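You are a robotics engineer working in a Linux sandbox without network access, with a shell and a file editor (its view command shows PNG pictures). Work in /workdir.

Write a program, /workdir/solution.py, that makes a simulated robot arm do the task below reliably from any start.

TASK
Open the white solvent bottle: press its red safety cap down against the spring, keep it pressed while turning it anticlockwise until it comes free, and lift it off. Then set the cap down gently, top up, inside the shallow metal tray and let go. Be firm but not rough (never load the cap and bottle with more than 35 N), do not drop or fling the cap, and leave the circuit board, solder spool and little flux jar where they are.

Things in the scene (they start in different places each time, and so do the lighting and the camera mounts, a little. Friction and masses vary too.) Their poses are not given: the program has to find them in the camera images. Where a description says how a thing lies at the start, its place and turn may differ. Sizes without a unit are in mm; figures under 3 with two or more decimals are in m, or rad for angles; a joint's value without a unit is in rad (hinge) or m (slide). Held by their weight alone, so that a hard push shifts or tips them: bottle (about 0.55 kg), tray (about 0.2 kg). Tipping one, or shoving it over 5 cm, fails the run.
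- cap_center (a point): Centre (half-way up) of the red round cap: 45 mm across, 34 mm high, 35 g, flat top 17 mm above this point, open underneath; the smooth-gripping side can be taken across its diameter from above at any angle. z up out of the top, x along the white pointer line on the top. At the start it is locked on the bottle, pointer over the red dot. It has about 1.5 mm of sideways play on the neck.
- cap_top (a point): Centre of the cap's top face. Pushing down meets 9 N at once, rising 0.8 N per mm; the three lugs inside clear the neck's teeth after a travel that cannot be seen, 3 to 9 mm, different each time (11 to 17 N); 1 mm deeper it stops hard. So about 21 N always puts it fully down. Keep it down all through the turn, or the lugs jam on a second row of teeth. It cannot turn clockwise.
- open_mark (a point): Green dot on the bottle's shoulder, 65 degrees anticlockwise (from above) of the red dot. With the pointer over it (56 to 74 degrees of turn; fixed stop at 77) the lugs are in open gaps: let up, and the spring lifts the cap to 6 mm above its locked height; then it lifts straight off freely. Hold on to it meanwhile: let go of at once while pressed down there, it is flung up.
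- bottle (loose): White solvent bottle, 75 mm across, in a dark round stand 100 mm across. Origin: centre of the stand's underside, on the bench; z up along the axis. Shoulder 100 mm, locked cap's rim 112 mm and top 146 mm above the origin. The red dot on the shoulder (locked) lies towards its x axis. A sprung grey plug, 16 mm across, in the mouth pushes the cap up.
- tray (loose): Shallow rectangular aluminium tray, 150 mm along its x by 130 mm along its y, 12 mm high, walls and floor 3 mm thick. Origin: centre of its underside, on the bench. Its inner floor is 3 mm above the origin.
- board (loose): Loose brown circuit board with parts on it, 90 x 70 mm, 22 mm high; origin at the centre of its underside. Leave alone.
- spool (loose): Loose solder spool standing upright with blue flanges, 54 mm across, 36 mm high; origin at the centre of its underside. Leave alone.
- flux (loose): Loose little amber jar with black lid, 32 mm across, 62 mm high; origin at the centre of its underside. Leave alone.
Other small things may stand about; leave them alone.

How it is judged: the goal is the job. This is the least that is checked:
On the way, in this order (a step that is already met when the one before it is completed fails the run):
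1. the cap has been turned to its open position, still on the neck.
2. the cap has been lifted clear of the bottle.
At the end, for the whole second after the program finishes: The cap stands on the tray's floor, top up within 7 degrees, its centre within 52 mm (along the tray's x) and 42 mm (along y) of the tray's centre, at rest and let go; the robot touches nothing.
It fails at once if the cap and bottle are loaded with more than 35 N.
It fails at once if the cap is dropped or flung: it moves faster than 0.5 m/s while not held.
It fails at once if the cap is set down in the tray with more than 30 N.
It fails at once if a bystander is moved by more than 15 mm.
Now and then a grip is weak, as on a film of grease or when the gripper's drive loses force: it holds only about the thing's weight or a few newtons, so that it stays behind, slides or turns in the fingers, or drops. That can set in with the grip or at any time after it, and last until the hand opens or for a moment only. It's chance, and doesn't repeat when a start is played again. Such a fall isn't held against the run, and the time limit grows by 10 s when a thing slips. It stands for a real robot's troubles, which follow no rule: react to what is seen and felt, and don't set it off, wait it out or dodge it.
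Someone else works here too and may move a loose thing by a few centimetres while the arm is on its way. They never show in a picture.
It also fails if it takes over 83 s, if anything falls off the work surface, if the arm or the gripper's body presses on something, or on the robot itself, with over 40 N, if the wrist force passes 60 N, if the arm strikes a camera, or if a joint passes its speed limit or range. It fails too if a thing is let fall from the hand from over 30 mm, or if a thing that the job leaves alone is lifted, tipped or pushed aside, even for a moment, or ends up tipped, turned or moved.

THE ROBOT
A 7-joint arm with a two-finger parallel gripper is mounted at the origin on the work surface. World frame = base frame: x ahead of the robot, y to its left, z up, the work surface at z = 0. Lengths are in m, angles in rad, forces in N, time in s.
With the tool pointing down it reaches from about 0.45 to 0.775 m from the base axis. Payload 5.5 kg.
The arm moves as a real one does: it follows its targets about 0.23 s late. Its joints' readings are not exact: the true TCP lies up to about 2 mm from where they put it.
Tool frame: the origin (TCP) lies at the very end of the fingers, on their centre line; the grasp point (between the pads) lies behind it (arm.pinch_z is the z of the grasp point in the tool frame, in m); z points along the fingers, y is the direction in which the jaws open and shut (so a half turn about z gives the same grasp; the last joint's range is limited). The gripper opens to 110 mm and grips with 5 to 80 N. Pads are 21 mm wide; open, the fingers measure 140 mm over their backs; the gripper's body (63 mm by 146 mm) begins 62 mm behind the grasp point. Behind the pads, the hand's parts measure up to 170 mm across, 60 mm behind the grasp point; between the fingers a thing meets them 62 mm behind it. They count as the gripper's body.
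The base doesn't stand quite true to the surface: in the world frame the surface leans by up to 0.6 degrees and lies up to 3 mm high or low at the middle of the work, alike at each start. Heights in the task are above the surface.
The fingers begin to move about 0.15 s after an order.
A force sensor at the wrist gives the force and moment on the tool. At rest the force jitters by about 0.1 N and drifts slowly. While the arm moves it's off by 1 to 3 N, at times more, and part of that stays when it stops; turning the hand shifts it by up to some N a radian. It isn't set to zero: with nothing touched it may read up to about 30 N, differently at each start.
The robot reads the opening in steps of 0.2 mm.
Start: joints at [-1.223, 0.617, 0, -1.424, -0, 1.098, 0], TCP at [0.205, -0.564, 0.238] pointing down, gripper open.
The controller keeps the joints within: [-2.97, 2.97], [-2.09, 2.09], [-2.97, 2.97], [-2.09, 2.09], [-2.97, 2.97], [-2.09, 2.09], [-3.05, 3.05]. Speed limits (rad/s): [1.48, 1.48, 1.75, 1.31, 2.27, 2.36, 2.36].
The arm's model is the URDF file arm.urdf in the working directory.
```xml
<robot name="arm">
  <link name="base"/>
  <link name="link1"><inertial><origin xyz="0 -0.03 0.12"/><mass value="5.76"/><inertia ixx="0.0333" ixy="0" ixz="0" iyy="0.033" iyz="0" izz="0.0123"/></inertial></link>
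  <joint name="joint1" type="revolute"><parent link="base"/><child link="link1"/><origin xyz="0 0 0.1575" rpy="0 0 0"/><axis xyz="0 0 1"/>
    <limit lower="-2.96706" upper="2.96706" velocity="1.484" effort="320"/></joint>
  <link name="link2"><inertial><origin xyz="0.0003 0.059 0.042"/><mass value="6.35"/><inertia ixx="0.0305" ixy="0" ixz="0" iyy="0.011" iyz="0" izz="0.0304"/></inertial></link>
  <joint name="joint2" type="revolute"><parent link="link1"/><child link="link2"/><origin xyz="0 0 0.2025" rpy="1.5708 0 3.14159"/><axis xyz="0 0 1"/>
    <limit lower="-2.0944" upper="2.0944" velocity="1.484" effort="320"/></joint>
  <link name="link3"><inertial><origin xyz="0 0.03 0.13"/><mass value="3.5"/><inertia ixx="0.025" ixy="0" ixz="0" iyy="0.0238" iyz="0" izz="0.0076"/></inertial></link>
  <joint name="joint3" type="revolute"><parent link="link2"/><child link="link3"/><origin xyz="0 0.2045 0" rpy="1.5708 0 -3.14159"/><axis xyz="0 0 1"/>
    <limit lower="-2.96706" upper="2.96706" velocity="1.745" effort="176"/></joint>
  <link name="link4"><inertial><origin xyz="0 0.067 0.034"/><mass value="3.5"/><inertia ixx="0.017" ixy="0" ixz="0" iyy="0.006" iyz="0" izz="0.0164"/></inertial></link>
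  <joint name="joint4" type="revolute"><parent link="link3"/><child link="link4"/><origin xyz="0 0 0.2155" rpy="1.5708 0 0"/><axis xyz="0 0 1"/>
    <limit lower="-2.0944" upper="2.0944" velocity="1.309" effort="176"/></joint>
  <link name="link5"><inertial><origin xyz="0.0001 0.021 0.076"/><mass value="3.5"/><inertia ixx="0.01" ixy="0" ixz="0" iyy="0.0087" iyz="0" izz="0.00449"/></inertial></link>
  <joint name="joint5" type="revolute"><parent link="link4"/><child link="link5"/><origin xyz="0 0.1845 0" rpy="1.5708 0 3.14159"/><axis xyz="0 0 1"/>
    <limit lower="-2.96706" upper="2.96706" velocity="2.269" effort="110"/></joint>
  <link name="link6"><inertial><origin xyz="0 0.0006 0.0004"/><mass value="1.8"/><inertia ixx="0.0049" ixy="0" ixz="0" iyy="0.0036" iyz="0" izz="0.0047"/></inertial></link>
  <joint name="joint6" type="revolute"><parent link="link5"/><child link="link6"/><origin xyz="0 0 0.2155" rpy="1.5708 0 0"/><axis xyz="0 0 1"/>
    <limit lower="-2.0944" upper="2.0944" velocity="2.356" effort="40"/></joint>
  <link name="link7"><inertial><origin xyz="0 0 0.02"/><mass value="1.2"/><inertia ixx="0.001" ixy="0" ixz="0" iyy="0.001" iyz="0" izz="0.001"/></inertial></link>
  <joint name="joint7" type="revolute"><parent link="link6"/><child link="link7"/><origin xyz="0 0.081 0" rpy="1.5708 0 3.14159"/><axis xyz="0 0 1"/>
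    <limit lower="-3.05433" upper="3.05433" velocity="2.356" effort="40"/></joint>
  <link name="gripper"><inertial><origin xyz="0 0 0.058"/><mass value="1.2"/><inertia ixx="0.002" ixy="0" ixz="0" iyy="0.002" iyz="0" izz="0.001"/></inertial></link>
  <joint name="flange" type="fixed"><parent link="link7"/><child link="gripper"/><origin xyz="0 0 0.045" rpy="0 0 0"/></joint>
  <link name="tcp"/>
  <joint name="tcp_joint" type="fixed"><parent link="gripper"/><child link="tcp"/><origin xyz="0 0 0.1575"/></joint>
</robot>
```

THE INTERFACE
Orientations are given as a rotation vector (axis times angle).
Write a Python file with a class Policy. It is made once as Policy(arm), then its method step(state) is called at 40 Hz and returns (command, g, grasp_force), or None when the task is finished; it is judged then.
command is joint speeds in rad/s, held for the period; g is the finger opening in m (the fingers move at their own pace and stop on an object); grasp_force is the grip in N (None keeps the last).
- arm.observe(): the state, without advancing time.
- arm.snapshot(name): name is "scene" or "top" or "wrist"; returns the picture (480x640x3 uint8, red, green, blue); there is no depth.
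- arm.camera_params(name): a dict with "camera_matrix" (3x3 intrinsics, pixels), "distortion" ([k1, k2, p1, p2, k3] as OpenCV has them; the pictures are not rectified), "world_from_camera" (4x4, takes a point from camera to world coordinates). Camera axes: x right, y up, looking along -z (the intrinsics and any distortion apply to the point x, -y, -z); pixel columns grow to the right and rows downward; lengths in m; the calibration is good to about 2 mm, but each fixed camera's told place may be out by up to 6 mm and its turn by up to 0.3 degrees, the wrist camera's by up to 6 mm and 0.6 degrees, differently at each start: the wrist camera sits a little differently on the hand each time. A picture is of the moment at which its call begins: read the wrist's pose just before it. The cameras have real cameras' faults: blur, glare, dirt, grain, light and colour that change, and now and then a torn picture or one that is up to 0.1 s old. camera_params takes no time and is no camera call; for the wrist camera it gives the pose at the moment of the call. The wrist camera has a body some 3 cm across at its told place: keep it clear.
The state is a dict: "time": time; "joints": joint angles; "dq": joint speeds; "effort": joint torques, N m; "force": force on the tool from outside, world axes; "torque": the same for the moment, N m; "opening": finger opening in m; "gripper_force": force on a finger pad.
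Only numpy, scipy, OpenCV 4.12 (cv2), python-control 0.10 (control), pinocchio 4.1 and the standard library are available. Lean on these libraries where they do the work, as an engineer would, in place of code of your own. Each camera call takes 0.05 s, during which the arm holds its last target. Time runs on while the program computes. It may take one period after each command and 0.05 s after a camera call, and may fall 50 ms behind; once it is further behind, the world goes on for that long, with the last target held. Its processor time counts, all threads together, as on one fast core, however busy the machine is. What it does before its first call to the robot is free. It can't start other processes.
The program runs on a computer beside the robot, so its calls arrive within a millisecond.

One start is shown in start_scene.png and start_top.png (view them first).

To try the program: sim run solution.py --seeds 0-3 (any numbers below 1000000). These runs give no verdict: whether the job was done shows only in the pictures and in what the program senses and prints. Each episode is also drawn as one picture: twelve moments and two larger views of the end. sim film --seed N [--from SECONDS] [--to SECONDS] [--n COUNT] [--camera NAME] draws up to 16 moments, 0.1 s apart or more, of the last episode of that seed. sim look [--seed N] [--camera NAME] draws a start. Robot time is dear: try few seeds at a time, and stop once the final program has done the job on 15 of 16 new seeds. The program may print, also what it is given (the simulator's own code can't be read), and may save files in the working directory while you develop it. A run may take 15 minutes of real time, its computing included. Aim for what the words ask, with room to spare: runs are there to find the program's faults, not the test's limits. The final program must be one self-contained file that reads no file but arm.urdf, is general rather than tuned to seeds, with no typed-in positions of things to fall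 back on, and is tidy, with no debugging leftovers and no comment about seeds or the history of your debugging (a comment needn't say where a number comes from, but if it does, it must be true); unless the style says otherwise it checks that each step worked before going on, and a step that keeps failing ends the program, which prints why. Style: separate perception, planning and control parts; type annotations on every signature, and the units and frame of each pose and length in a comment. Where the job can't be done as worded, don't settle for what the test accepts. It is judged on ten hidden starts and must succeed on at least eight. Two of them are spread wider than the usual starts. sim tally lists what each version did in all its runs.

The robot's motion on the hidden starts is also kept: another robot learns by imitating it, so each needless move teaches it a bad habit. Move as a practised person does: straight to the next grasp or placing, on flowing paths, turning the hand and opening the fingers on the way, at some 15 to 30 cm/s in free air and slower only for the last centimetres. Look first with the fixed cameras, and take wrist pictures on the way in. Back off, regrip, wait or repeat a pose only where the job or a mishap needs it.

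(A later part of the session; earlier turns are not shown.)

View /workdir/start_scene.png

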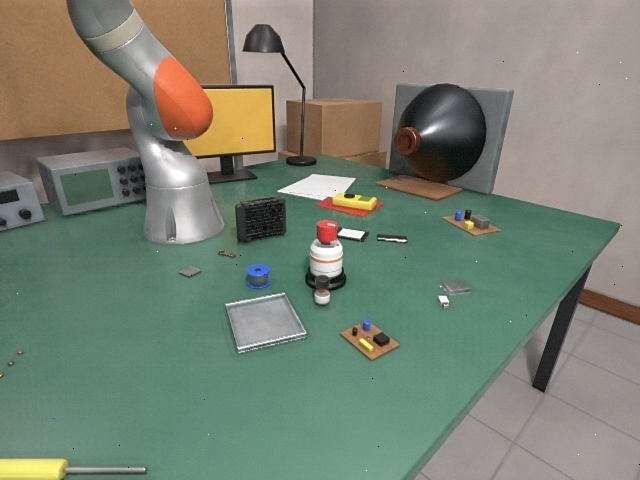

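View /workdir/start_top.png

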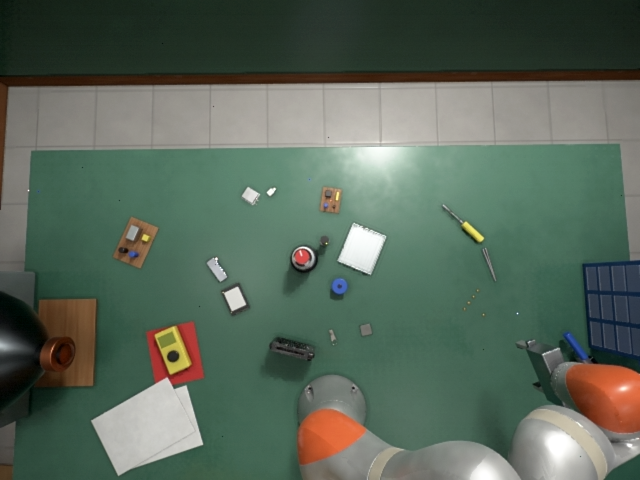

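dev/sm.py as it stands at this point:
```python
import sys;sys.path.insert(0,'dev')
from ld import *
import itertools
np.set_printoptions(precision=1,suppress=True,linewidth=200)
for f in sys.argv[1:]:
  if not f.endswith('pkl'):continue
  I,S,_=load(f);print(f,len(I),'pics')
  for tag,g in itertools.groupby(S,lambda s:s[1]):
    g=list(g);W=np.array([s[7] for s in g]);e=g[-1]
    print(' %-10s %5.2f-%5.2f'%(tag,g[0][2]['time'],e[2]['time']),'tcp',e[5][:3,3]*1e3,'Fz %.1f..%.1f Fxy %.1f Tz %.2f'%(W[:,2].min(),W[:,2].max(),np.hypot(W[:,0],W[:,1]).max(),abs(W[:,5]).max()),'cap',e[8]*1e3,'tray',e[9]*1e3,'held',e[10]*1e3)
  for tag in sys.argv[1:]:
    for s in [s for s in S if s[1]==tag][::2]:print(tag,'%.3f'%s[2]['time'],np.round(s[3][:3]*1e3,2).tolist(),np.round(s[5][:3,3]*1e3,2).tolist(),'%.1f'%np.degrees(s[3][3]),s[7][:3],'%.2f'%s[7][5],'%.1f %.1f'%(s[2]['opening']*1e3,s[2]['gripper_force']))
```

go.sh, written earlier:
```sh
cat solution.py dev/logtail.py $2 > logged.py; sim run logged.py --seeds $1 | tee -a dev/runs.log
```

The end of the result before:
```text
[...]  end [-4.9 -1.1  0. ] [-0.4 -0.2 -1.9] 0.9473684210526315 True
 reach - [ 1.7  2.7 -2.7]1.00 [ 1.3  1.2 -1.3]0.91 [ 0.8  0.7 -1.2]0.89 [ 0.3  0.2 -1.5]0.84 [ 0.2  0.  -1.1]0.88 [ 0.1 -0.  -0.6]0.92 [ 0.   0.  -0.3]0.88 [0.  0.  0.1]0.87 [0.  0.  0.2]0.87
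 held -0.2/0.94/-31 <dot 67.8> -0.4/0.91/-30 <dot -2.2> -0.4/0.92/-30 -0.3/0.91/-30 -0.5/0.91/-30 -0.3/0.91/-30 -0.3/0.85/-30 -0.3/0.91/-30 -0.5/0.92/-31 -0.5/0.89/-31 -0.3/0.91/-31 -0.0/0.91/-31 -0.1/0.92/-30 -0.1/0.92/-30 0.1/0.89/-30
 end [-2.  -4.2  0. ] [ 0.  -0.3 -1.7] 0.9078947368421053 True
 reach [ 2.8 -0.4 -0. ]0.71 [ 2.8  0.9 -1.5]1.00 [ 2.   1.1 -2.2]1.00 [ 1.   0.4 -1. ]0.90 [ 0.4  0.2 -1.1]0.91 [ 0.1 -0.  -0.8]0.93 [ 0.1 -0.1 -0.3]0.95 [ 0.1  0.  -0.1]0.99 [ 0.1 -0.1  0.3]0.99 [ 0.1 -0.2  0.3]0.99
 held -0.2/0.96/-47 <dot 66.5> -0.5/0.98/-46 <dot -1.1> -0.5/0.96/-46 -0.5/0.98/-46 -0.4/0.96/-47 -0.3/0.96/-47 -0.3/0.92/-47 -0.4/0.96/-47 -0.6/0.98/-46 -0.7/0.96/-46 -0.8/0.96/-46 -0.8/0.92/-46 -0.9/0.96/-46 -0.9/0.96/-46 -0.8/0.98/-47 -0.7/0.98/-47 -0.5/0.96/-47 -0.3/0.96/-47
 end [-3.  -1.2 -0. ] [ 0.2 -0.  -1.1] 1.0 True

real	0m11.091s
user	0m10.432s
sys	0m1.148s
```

```bash
cd /workdir; cat > dev/mk.sh <<'E'
# usage: mk.sh "[(tag, delay, duration), ...]"
cat > dev/inj.py <<F
_PLAN=$1
def _inject(s, job, st, r):
    d=s.__dict__; t=st['time']
    if d.get('_tag')!=s.tag: d['_tag']=s.tag; d['_t0']=t
    plan=d.setdefault('_plan',list(_PLAN))
    if d.get('_until',0)>t:
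        if r[1]>0.05: d['_until']=0
        else: return r[0],0.0465,r[2]
    elif plan and s.tag==plan[0][0] and t-d['_t0']>=plan[0][1]:
        p=plan.pop(0); d['_until']=t+p[2]; print('inject',p,round(t,2)); return r[0],0.0465,r[2]
    return r
F
E
bash dev/mk.sh "[('press',0.8,9),('turn',0.4,9),('lift_cap',0.55,9),('carry',1.0,0.5)]"; bash dev/go.sh 8 dev/inj.py
bash dev/mk.sh "[('turn',0.3,0.15),('carry',0.45,0.5)]"; bash dev/go.sh 9 dev/inj.py
```

```text
seed 8: ran (22.5 s)
  peaks (forces smoothed over 0.04 s; joint_speed as a share of its limit): {'wrist_N': 21.65, 'joint_speed': 0.5}
  printed:
    dev/r951440.pkl
    inject ('press', 0.8, 9) 5.7
    5.9 s: the cap slid in the fingers while being pressed
    inject ('turn', 0.4, 9) 10.25
    10.4 s: the cap slid in the fingers in the turn
    inject ('lift_cap', 0.55, 9) 15.0
    15.3 s: the cap slid in the fingers while being lifted
    inject ('carry', 1.0, 0.5) 18.82
    19.5 s: the cap slipped out of the fingers
    21.0 s: giving up: the cap has fallen over, and does not lie top up
seed 8 drawn, picture: /workdir/pics/film_12_8.png
1 run
seed 9: ran (28.67 s, 0.14 s of it while the program computed)
  peaks (forces smoothed over 0.04 s; joint_speed as a share of its limit): {'wrist_N': 22.09, 'joint_speed': 0.83}
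  printed:
    dev/r400600.pkl
    inject ('turn', 0.3, 0.15) 7.6
    7.8 s: the cap slid in the fingers in the turn
    8.9 s: the cap slid in the fingers while being pressed
    inject ('carry', 0.45, 0.5) 18.69
    19.4 s: the cap slipped out of the fingers
    27.4 s: giving up: the cap lies out of reach
seed 9 drawn, picture: /workdir/pics/film_13_9.png
1 run
```

View /workdir/pics/film_12_8.png

View /workdir/pics/film_13_9.png

```bash
cd /workdir; python3 dev/sm.py dev/r951440.pkl dev/r400600.pkl;  python3 dev/sm.py dev/r400600.pkl press turn let_go grip_cap| awk '$2>7.5 && $2<13.2' | cut -c1-140
```

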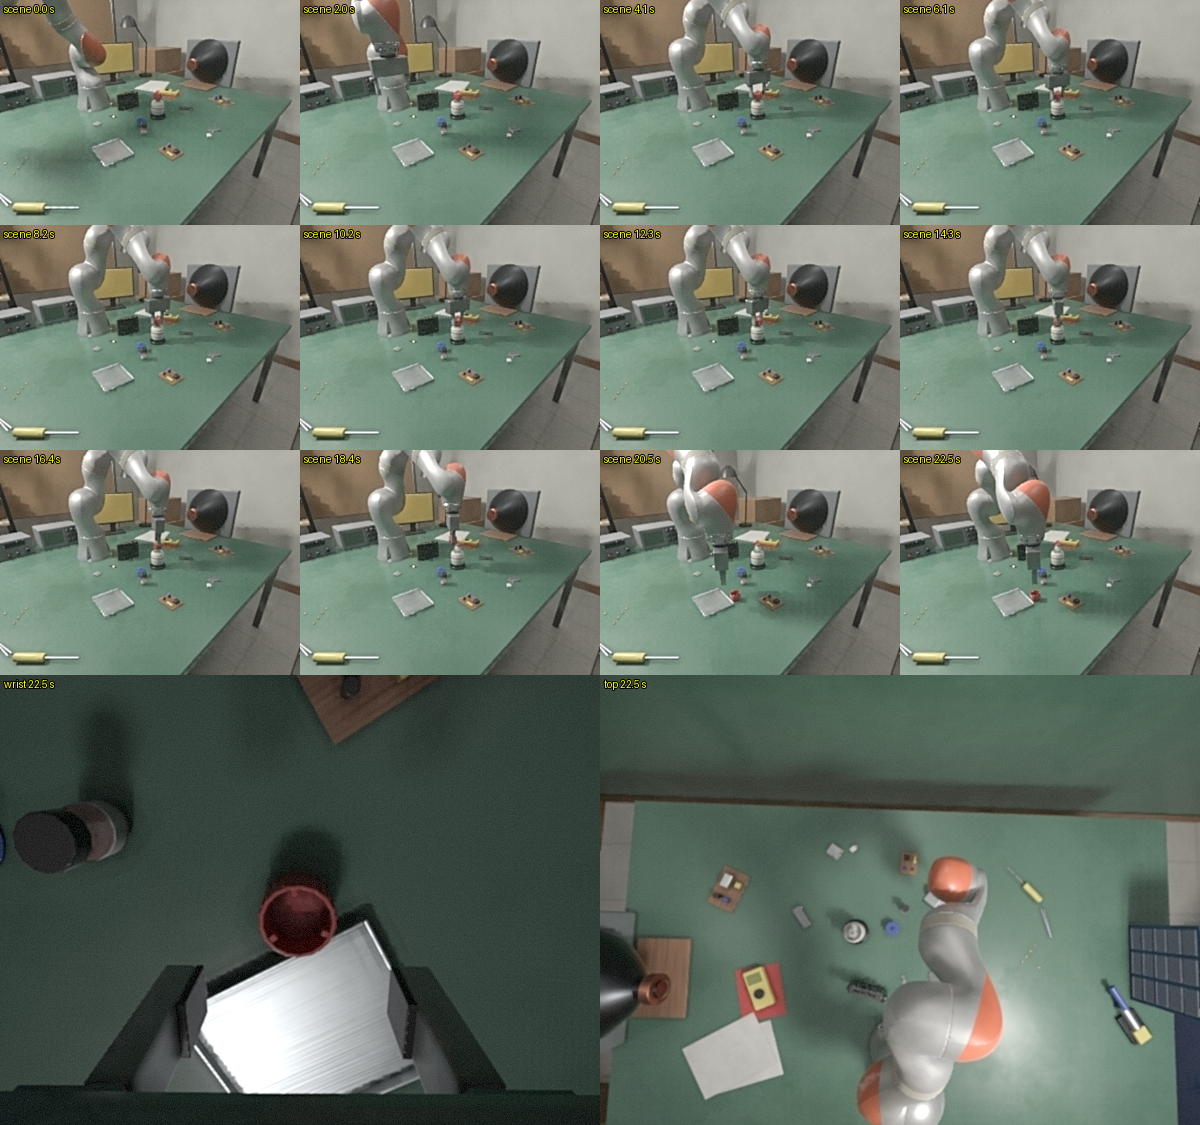

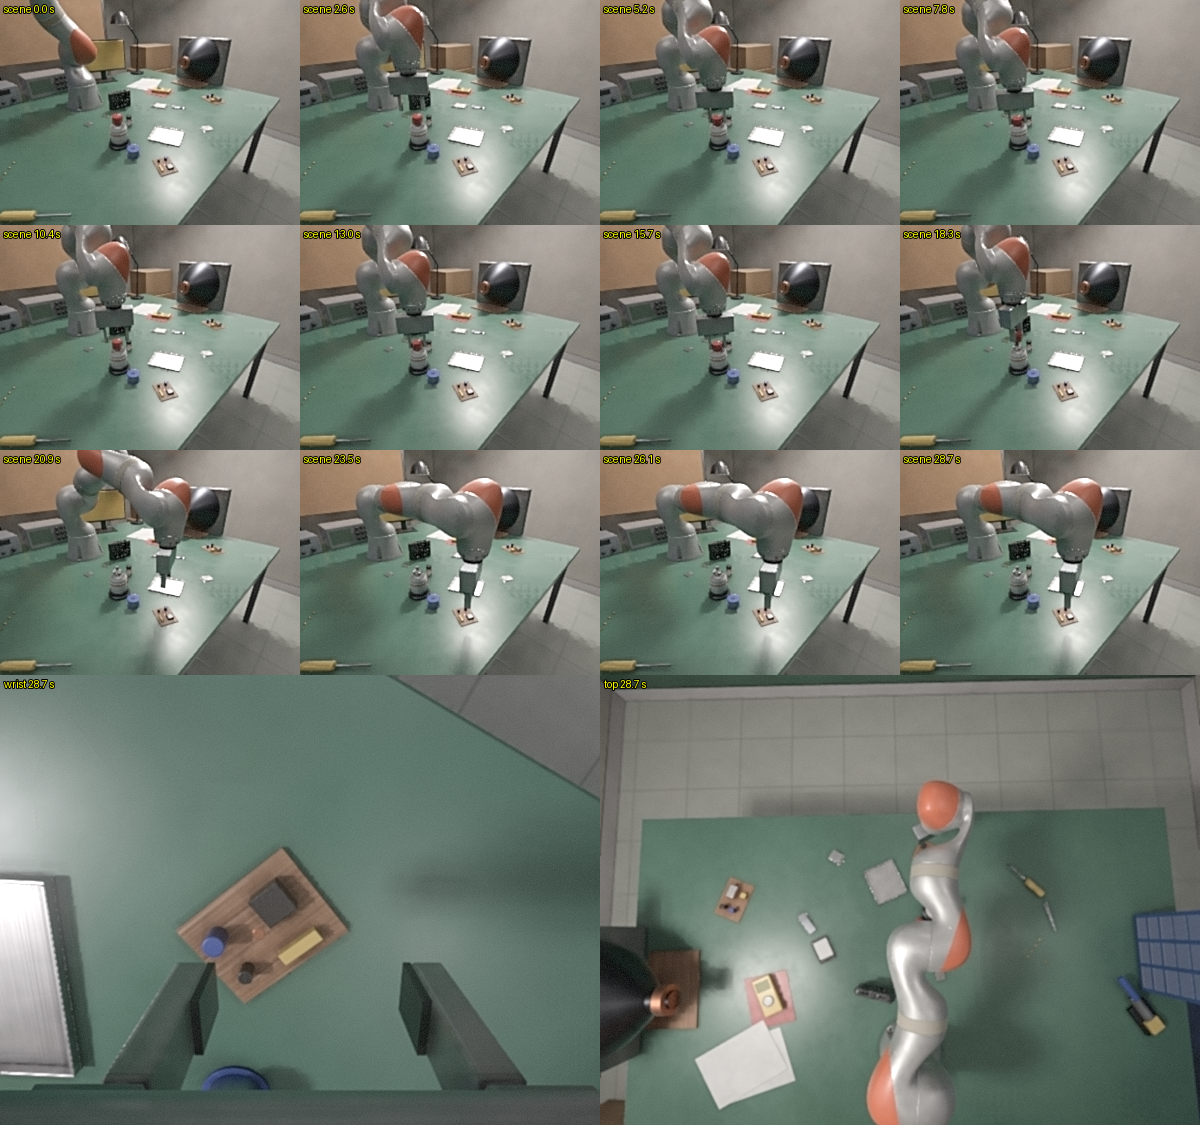

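```text
dev/r951440.pkl 58 pics
 reach_cap   0.00- 4.40 tcp [442.5 188.2 125.8] Fz 7.3..10.3 Fxy 3.1 Tz 0.03 cap [442.5 188.1 129.4] tray [ 557.2 -203.2] held [0. 0. 0.]
 grip_cap    4.47- 4.85 tcp [442.5 188.2 123.3] Fz -0.0..3.3 Fxy 0.7 Tz 0.02 cap [442.5 188.1 129.4] tray [ 557.2 -203.2] held [0. 0. 0.]
 press       4.88- 5.85 tcp [442.5 188.2 119.3] Fz 3.5..11.9 Fxy 2.8 Tz 0.02 cap [442.5 188.1 129.4] tray [ 557.2 -203.2] held [ 0.  -0.  -6.1]
 let_go      5.88- 5.88 tcp [442.5 188.2 119.2] Fz 7.8..7.8 Fxy 0.4 Tz 0.02 cap [442.5 188.1 129.4] tray [ 557.2 -203.2] held [ 0.  -0.  -6.1]
 release     5.90- 6.10 tcp [442.4 188.1 118.9] Fz -0.5..0.2 Fxy 0.7 Tz 0.01 cap [442.5 188.1 129.4] tray [ 557.2 -203.2] held [ 0.  -0.  -6.1]
 reach_cap   6.12- 7.28 tcp [442.4 188.  124.9] Fz -1.0..1.3 Fxy 1.0 Tz 0.01 cap [442.4 188.  129.2] tray [ 557.2 -203.2] held [ 0.  -0.  -6.1]
 grip_cap    7.30- 7.67 tcp [442.4 188.  123.3] Fz -0.2..3.3 Fxy 0.8 Tz 0.01 cap [442.4 188.  129.2] tray [ 557.2 -203.2] held [ 0.  -0.  -6.1]
 press       7.70- 9.82 tcp [442.4 188.  118. ] Fz 3.7..21.5 Fxy 3.8 Tz 0.01 cap [442.4 188.  129.2] tray [ 557.2 -203.2] held [ 0.  -0.  -5.9]
 turn        9.85-10.40 tcp [442.4 188.1 118.1] Fz 12.4..23.5 Fxy 4.6 Tz 0.03 cap [442.4 188.  129.2] tray [ 557.2 -203.2] held [ 0.  -0.  -5.9]
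 release    10.43-10.62 tcp [442.1 187.9 117.9] Fz -2.2..0.6 Fxy 2.8 Tz 0.04 cap [442.4 188.  129.2] tray [ 557.2 -203.2] held [ 0.  -0.  -5.9]
 reach_cap  10.65-11.95 tcp [442.4 187.8 121. ] Fz -0.9..1.5 Fxy 1.0 Tz 0.02 cap [442.4 187.8 125.3] tray [ 557.2 -203.2] held [ 0.  -0.  -5.9]
 grip_cap   11.97-12.35 tcp [442.4 187.8 119.4] Fz -0.3..1.4 Fxy 0.6 Tz 0.01 cap [442.4 187.8 125.3] tray [ 557.2 -203.2] held [ 0.  -0.  -5.9]
 press      12.38-12.95 tcp [442.4 187.8 118.5] Fz 1.7..12.4 Fxy 3.2 Tz 0.01 cap [442.4 187.8 125.3] tray [ 557.2 -203.2] held [-0.  -0.  -5.9]
 turn       12.97-14.40 tcp [442.6 187.9 118.6] Fz 11.8..13.2 Fxy 2.9 Tz 0.02 cap [442.4 187.8 125.3] tray [ 557.2 -203.2] held [-0.  -0.  -5.9]
 lift_cap   14.43-15.28 tcp [442.2 187.7 137. ] Fz -2.0..12.3 Fxy 1.6 Tz 0.02 cap [442.4 187.8 125.3] tray [ 557.2 -203.2] held [-0.  -0.  -5.9]
 release    15.30-15.55 tcp [442.5 187.8 146.4] Fz -1.4..4.7 Fxy 1.1 Tz 0.01 cap [442.4 187.8 125.3] tray [ 557.2 -203.2] held [-0. -0.  4.]
 reach_cap  15.57-16.98 tcp [442.4 187.5 130.6] Fz -1.2..1.3 Fxy 1.0 Tz 0.01 cap [442.5 187.6 135.1] tray [ 557.2 -203.2] held [-0. -0.  4.]
 grip_cap   17.00-17.40 tcp [442.5 187.6 129. ] Fz -0.4..2.9 Fxy 1.1 Tz 0.01 cap [442.5 187.6 135.1] tray [ 557.2 -203.2] held [-0. -0.  4.]
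 lift_cap   17.43-17.80 tcp [442.5 187.6 143.8] Fz -2.3..3.1 Fxy 1.1 Tz 0.01 cap [442.5 187.6 135.1] tray [ 557.2 -203.2] held [-0. -0. -6.]
 carry      17.82-19.50 tcp [ 540.  -139.2  111. ] Fz -2.2..2.1 Fxy 3.2 Tz 0.01 cap [442.5 187.6 135.1] tray [ 555.2 -200.3] held [-0. -0. -6.]
 release    19.52-19.75 tcp [ 549.2 -176.1  104.4] Fz -4.7..1.0 Fxy 1.3 Tz 0.01 cap [442.5 187.6 135.1] tray [ 555.2 -200.3] held [-0. -0. -6.]
 go_above   19.77-20.98 tcp [ 603.7 -117.2  110.4] Fz -0.8..0.9 Fxy 2.2 Tz 0.01 cap [442.5 188.1 132.4] tray [ 555.2 -200.3] held [-0. -0. -6.]
dev/r400600.pkl 47 pics
 reach_cap   0.00- 3.60 tcp [ 539.3 -111.1  124.8] Fz -9.2..-6.0 Fxy 11.6 Tz 0.12 cap [ 539.3 -111.1  129.1] tray [657.9  87.2] held [0. 0. 0.]
 grip_cap    3.62- 4.00 tcp [ 539.3 -111.1  123.2] Fz -0.3..1.2 Fxy 0.3 Tz 0.00 cap [ 539.3 -111.1  129.5] tray [657.9  87.2] held [0. 0. 0.]
 press       4.03- 7.25 tcp [ 539.3 -111.1  113.4] Fz 1.5..21.9 Fxy 3.5 Tz 0.01 cap [ 539.3 -111.1  129.5] tray [657.9  87.2] held [ 0.1 -0.  -6.4]
 turn        7.28- 7.75 tcp [ 539.4 -111.1  113.5] Fz 16.7..23.4 Fxy 3.6 Tz 0.04 cap [ 539.3 -111.1  129.5] tray [657.9  87.2] held [ 0.1 -0.  -6.4]
 release     7.78- 7.97 tcp [ 539.  -111.   113.2] Fz -1.7..7.4 Fxy 1.3 Tz 0.10 cap [ 539.3 -111.1  129.5] tray [657.9  87.2] held [ 0.1 -0.  -6.4]
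 reach_cap   8.00- 8.42 tcp [ 538.5 -111.   120.4] Fz -1.1..0.3 Fxy 0.5 Tz 0.02 cap [ 538.5 -110.9  129.6] tray [657.9  87.2] held [ 0.1 -0.  -6.4]
 grip_cap    8.49- 8.87 tcp [ 538.3 -110.9  133.6] Fz -6.7..1.3 Fxy 0.6 Tz 0.01 cap [ 538.5 -110.9  129.6] tray [657.9  87.2] held [ 0.1 -0.  -6.4]
 let_go      8.89- 9.27 tcp [ 538.3 -110.9  133. ] Fz -6.8..-5.1 Fxy 0.6 Tz 0.01 cap [ 538.5 -110.9  129.6] tray [657.9  87.2] held [-0.2  0.   4.1]
 release     9.29- 9.49 tcp [ 538.4 -111.   132.8] Fz -2.1..2.6 Fxy 1.6 Tz 0.01 cap [ 538.5 -110.9  129.6] tray [657.9  87.2] held [-0.2  0.   4.1]
 reach_cap   9.52-10.92 tcp [ 538.4 -111.   124.9] Fz -1.7..0.6 Fxy 0.9 Tz 0.01 cap [ 538.4 -110.9  129.2] tray [657.9  87.2] held [-0.2  0.   4.1]
 grip_cap   10.94-11.34 tcp [ 538.4 -110.9  123.3] Fz -0.2..2.9 Fxy 0.8 Tz 0.01 cap [ 538.4 -110.9  129.2] tray [657.9  87.2] held [-0.2  0.   4.1]
 press      11.37-15.32 tcp [ 538.4 -110.9  113.6] Fz 3.1..22.0 Fxy 3.3 Tz 0.02 cap [ 538.4 -110.9  129.2] tray [657.9  87.2] held [ 0.   0.  -5.9]
 turn       15.34-16.99 tcp [ 538.3 -111.   113.6] Fz 16.6..22.9 Fxy 3.6 Tz 0.04 cap [ 538.4 -110.9  129.2] tray [657.9  87.2] held [ 0.   0.  -5.9]
 lift_cap   17.02-18.19 tcp [ 537.9 -111.   146.8] Fz -2.5..19.2 Fxy 2.5 Tz 0.03 cap [ 538.4 -110.9  129.2] tray [657.9  87.2] held [ 0.   0.  -5.9]
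 carry      18.22-19.37 tcp [630.6  43.2 124.7] Fz -0.7..2.9 Fxy 4.1 Tz 0.03 cap [ 538.4 -110.9  129.2] tray [657.9  87.2] held [ 0.   0.  -5.9]
 release    19.39-19.62 tcp [647.6  71.  112.5] Fz -6.7..2.5 Fxy 1.8 Tz 0.03 cap [ 538.4 -110.9  129.2] tray [657.9  87.2] held [ 0.   0.  -5.9]
 go_above   19.64-27.34 tcp [812.7 -92.9 110.2] Fz -0.6..1.7 Fxy 2.7 Tz 0.04 cap [754.7 -48.7  17.5] tray [657.9  87.2] held [ 0.   0.  -5.9]
press 11.367 [538.41, -110.94, 123.17] [538.42, -110.95, 123.34] -34.2 [-0.6  0.3  3.1] 0.01 44.5 45.0
press 11.467 [538.41, -110.94, 122.88] [538.42, -110.95, 123.33] -34.2 [-0.8  0.3  3.5] 0.01 44.5 45.0
press 11.517 [538.41, -110.94, 122.73] [538.43, -110.94, 123.31] -34.2 [-1.   0.2  4. ] 0.01 44.5 45.0
press 11.567 [538.4, -110.94, 122.59] [538.43, -110.94, 123.26] -34.2 [-1.8  0.4  5.6] 0.01 44.5 45.0
press 11.617 [538.4, -110.94, 122.44] [538.43, -110.94, 123.2] -34.2 [-2.4  0.5  7.8] -0.00 44.5 45.0
press 11.667 [538.39, -110.94, 122.3] [538.44, -110.94, 123.13] -34.2 [-2.6  0.5  8.8] 0.00 44.5 45.0
press 11.717 [538.38, -110.94, 122.15] [538.44, -110.95, 123.01] -34.2 [-2.4  0.5  8.8] -0.00 44.5 45.0
press 11.767 [538.37, -110.94, 122.01] [538.44, -110.94, 122.9] -34.2 [-2.5  0.5  8.9] 0.00 44.5 45.0
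press 11.817 [538.36, -110.93, 121.86] [538.44, -110.94, 122.76] -34.2 [-2.5  0.6  8.9] 0.01 44.5 45.0
press 11.867 [538.35, -110.93, 121.72] [538.43, -110.95, 122.62] -34.2 [-2.4  0.4  9.5] -0.00 44.5 45.0
press 11.917 [538.34, -110.93, 121.57] [538.43, -110.94, 122.49] -34.2 [-2.5  0.3  9.2] 0.00 44.5 45.0
press 11.967 [538.33, -110.93, 121.43] [538.43, -110.94, 122.34] -34.2 [-2.3  0.2  9.4] -0.00 44.5 45.0
press 12.017 [538.32, -110.93, 121.28] [538.43, -110.94, 122.21] -34.2 [-2.1  0.6  9.4] 0.01 44.5 45.0
press 12.067 [538.31, -110.93, 121.14] [538.42, -110.94, 122.07] -34.2 [-2.3  0.4  9.4] 0.00 44.5 45.0
press 12.117 [538.31, -110.92, 120.99] [538.42, -110.94, 121.93] -34.2 [-2.2  0.9  9.4] 0.01 44.5 45.0
press 12.167 [538.3, -110.92, 120.85] [538.42, -110.93, 121.79] -34.2 [-2.3  0.3  9.6] -0.00 44.5 45.0
press 12.217 [538.29, -110.92, 120.7] [538.42, -110.94, 121.65] -34.2 [-1.9  0.3  9.7] 0.01 44.5 45.0
press 12.267 [538.29, -110.92, 120.56] [538.42, -110.93, 121.51] -34.2 [-2.2  0.4 10.1] 0.00 44.5 45.0
press 12.317 [538.28, -110.92, 120.41] [538.42, -110.94, 121.37] -34.2 [-2.1  0.7 10. ] 0.01 44.5 45.0
press 12.367 [538.28, -110.92, 120.27] [538.42, -110.94, 121.23] -34.2 [-1.8  0.4 10.5] -0.00 44.5 45.0
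press 12.417 [538.27, -110.92, 120.12] [538.42, -110.93, 121.09] -34.2 [-2.1  0.4 10.5] 0.01 44.5 45.0
press 12.467 [538.26, -110.91, 119.98] [538.41, -110.93, 120.95] -34.2 [-2.2  0.7 10.4] 0.01 44.5 45.0
press 12.517 [538.26, -110.91, 119.83] [538.42, -110.94, 120.81] -34.2 [-1.8  0.4 10.6] 0.00 44.5 45.0
press 12.567 [538.25, -110.91, 119.69] [538.41, -110.94, 120.66] -34.2 [-2.   0.4 11. ] 0.00 44.5 45.0
press 12.617 [538.25, -110.91, 119.54] [538.41, -110.94, 120.52] -34.2 [-1.8  0.7 11. ] 0.00 44.5 45.0
press 12.667 [538.25, -110.91, 119.4] [538.41, -110.93, 120.39] -34.2 [-1.8  0.4 11.1] 0.01 44.5 45.0
press 12.717 [538.24, -110.91, 119.25] [538.41, -110.93, 120.24] -34.2 [-1.7  0.4 10.9] 0.00 44.5 45.0
press 12.767 [538.24, -110.91, 119.11] [538.41, -110.93, 120.1] -34.2 [-1.9  0.1 11.2] -0.00 44.5 45.0
press 12.817 [538.23, -110.91, 118.96] [538.41, -110.93, 119.96] -34.2 [-2.   0.3 11.3] 0.00 44.5 45.0
press 12.867 [538.23, -110.91, 118.82] [538.41, -110.93, 119.82] -34.2 [-1.9  0.3 11.4] 0.00 44.5 45.0
press 12.917 [538.23, -110.91, 118.67] [538.4, -110.93, 119.67] -34.2 [-1.8  0.3 11.7] 0.00 44.5 45.0
press 12.967 [538.22, -110.91, 118.53] [538.4, -110.93, 119.53] -34.2 [-1.9  0.3 11.7] 0.01 44.5 45.0
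press 13.017 [538.22, -110.91, 118.38] [538.4, -110.94, 119.39] -34.2 [-1.7  0.3 11.8] 0.01 44.5 45.0
press 13.067 [538.21, -110.91, 118.24] [538.4, -110.93, 119.25] -34.2 [-2.1  0.4 12. ] 0.01 44.5 45.0
press 13.117 [538.21, -110.9, 118.09] [538.4, -110.92, 119.11] -34.2 [-2.1  0.2 12. ] 0.01 44.5 45.0
press 13.167 [538.2, -110.9, 117.95] [538.4, -110.93, 118.97] -34.2 [-2.   0.1 12.3] 0.00 44.5 45.0
turn 7.525 [538.89, -111.02, 112.95] [539.32, -111.13, 113.47] -35.3 [-1.2 -0.2 16.8] -0.02 44.7 45.0
turn 7.575 [538.89, -111.02, 112.94] [539.36, -111.13, 113.48] -32.7 [-0.9  0.2 17.1] -0.04 44.7 45.0
turn 7.625 [538.89, -111.02, 112.94] [539.37, -111.15, 113.48] -30.1 [-0.7  0.5 16.7] -0.03 44.7 45.0
turn 7.675 [538.89, -111.02, 112.93] [539.38, -111.14, 113.48] -27.5 [-0.4 -0.2 17.1] -0.03 44.7 45.0
turn 7.725 [538.89, -111.02, 112.93] [539.38, -111.14, 113.48] -25.0 [-0.1 -0.2 17. ] -0.04 44.7 45.0
let_go 8.892 [538.47, -110.95, 133.64] [538.31, -110.92, 133.74] -34.2 [ 0.5  0.2 -6.3] 0.01 44.3 45.0
let_go 8.992 [538.47, -110.95, 133.24] [538.3, -110.93, 134.01] -34.2 [ 0.6  0.  -6.3] 0.01 44.3 45.0
let_go 9.042 [538.47, -110.95, 133.04] [538.33, -110.94, 133.99] -34.2 [ 0.5 -0.2 -6.6] 0.01 44.3 45.0
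let_go 9.092 [538.47, -110.95, 132.84] [538.31, -110.92, 133.8] -34.2 [ 0.2  0.  -6.8] 0.01 44.3 45.0
let_go 9.142 [538.47, -110.95, 132.64] [538.29, -110.92, 133.58] -34.2 [ 0.1  0.2 -6.2] 0.01 44.3 45.0
let_go 9.192 [538.47, -110.95, 132.44] [538.29, -110.92, 133.34] -34.2 [ 0.4  0.1 -6.4] 0.00 44.3 45.0
let_go 9.242 [538.47, -110.95, 132.24] [538.29, -110.92, 133.11] -34.2 [ 0.5  0.1 -6.4] -0.00 44.3 45.0
grip_cap 8.492 [538.47, -110.95, 134.44] [538.52, -110.98, 124.65] -34.2 [-0.2 -0.1  1.2] 0.00 72.0 0.0
grip_cap 8.542 [538.47, -110.95, 134.44] [538.54, -110.99, 127.18] -34.2 [-0.1 -0.5  0.8] -0.01 72.0 0.0
grip_cap 8.592 [538.47, -110.95, 134.44] [538.56, -110.98, 129.26] -34.2 [-0.3  0.4 -0.1] 0.00 72.0 0.0
grip_cap 8.642 [538.47, -110.95, 134.44] [538.55, -110.98, 130.83] -34.2 [ 0.3  0.4 -0.3] 0.00 72.0 0.0
grip_cap 8.692 [538.47, -110.95, 134.44] [538.54, -110.98, 131.97] -34.2 [ 0.3  0.4 -0.4] 0.01 62.9 0.0
grip_cap 8.742 [538.47, -110.95, 134.44] [538.52, -110.97, 132.76] -34.2 [ 0.2  0.5 -0.4] 0.01 46.7 0.0
grip_cap 8.792 [538.47, -110.95, 134.44] [538.41, -110.94, 133.22] -34.2 [ 0.1  0.  -6. ] 0.01 44.3 45.0
grip_cap 8.842 [538.47, -110.95, 134.44] [538.33, -110.93, 133.51] -34.2 [ 0.5  0.1 -6.6] 0.01 44.3 45.0
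grip_cap 10.942 [538.41, -110.94, 123.24] [538.43, -111.03, 124.63] -34.2 [ 0.2 -0.2 -0.1] -0.00 72.0 0.0
grip_cap 10.992 [538.41, -110.94, 123.24] [538.42, -111.01, 124.17] -34.2 [0.1 0.2 0. ] 0.00 72.0 0.0
grip_cap 11.042 [538.41, -110.94, 123.24] [538.42, -110.99, 123.86] -34.2 [-0.1  0.1 -0.2] 0.00 72.0 0.0
grip_cap 11.092 [538.41, -110.94, 123.24] [538.42, -110.98, 123.66] -34.2 [-0.  -0.1  0.3] 0.00 72.0 0.0
grip_cap 11.142 [538.41, -110.94, 123.24] [538.41, -110.96, 123.51] -34.2 [-0.3  0.1  0.4] -0.00 62.9 0.0
grip_cap 11.192 [538.41, -110.94, 123.24] [538.41, -110.97, 123.42] -34.2 [-0.1 -0.3  0.2] -0.01 46.7 0.0
grip_cap 11.242 [538.41, -110.94, 123.24] [538.43, -110.94, 123.38] -34.2 [-0.2 -0.1  1.5] 0.01 44.5 45.0
grip_cap 11.292 [538.41, -110.94, 123.24] [538.42, -110.95, 123.35] -34.2 [-0.5 -0.1  2.5] 0.01 44.5 45.0
grip_cap 11.342 [538.41, -110.94, 123.24] [538.42, -110.94, 123.34] -34.2 [-0.8  0.3  2.9] 0.01 44.5 45.0
```

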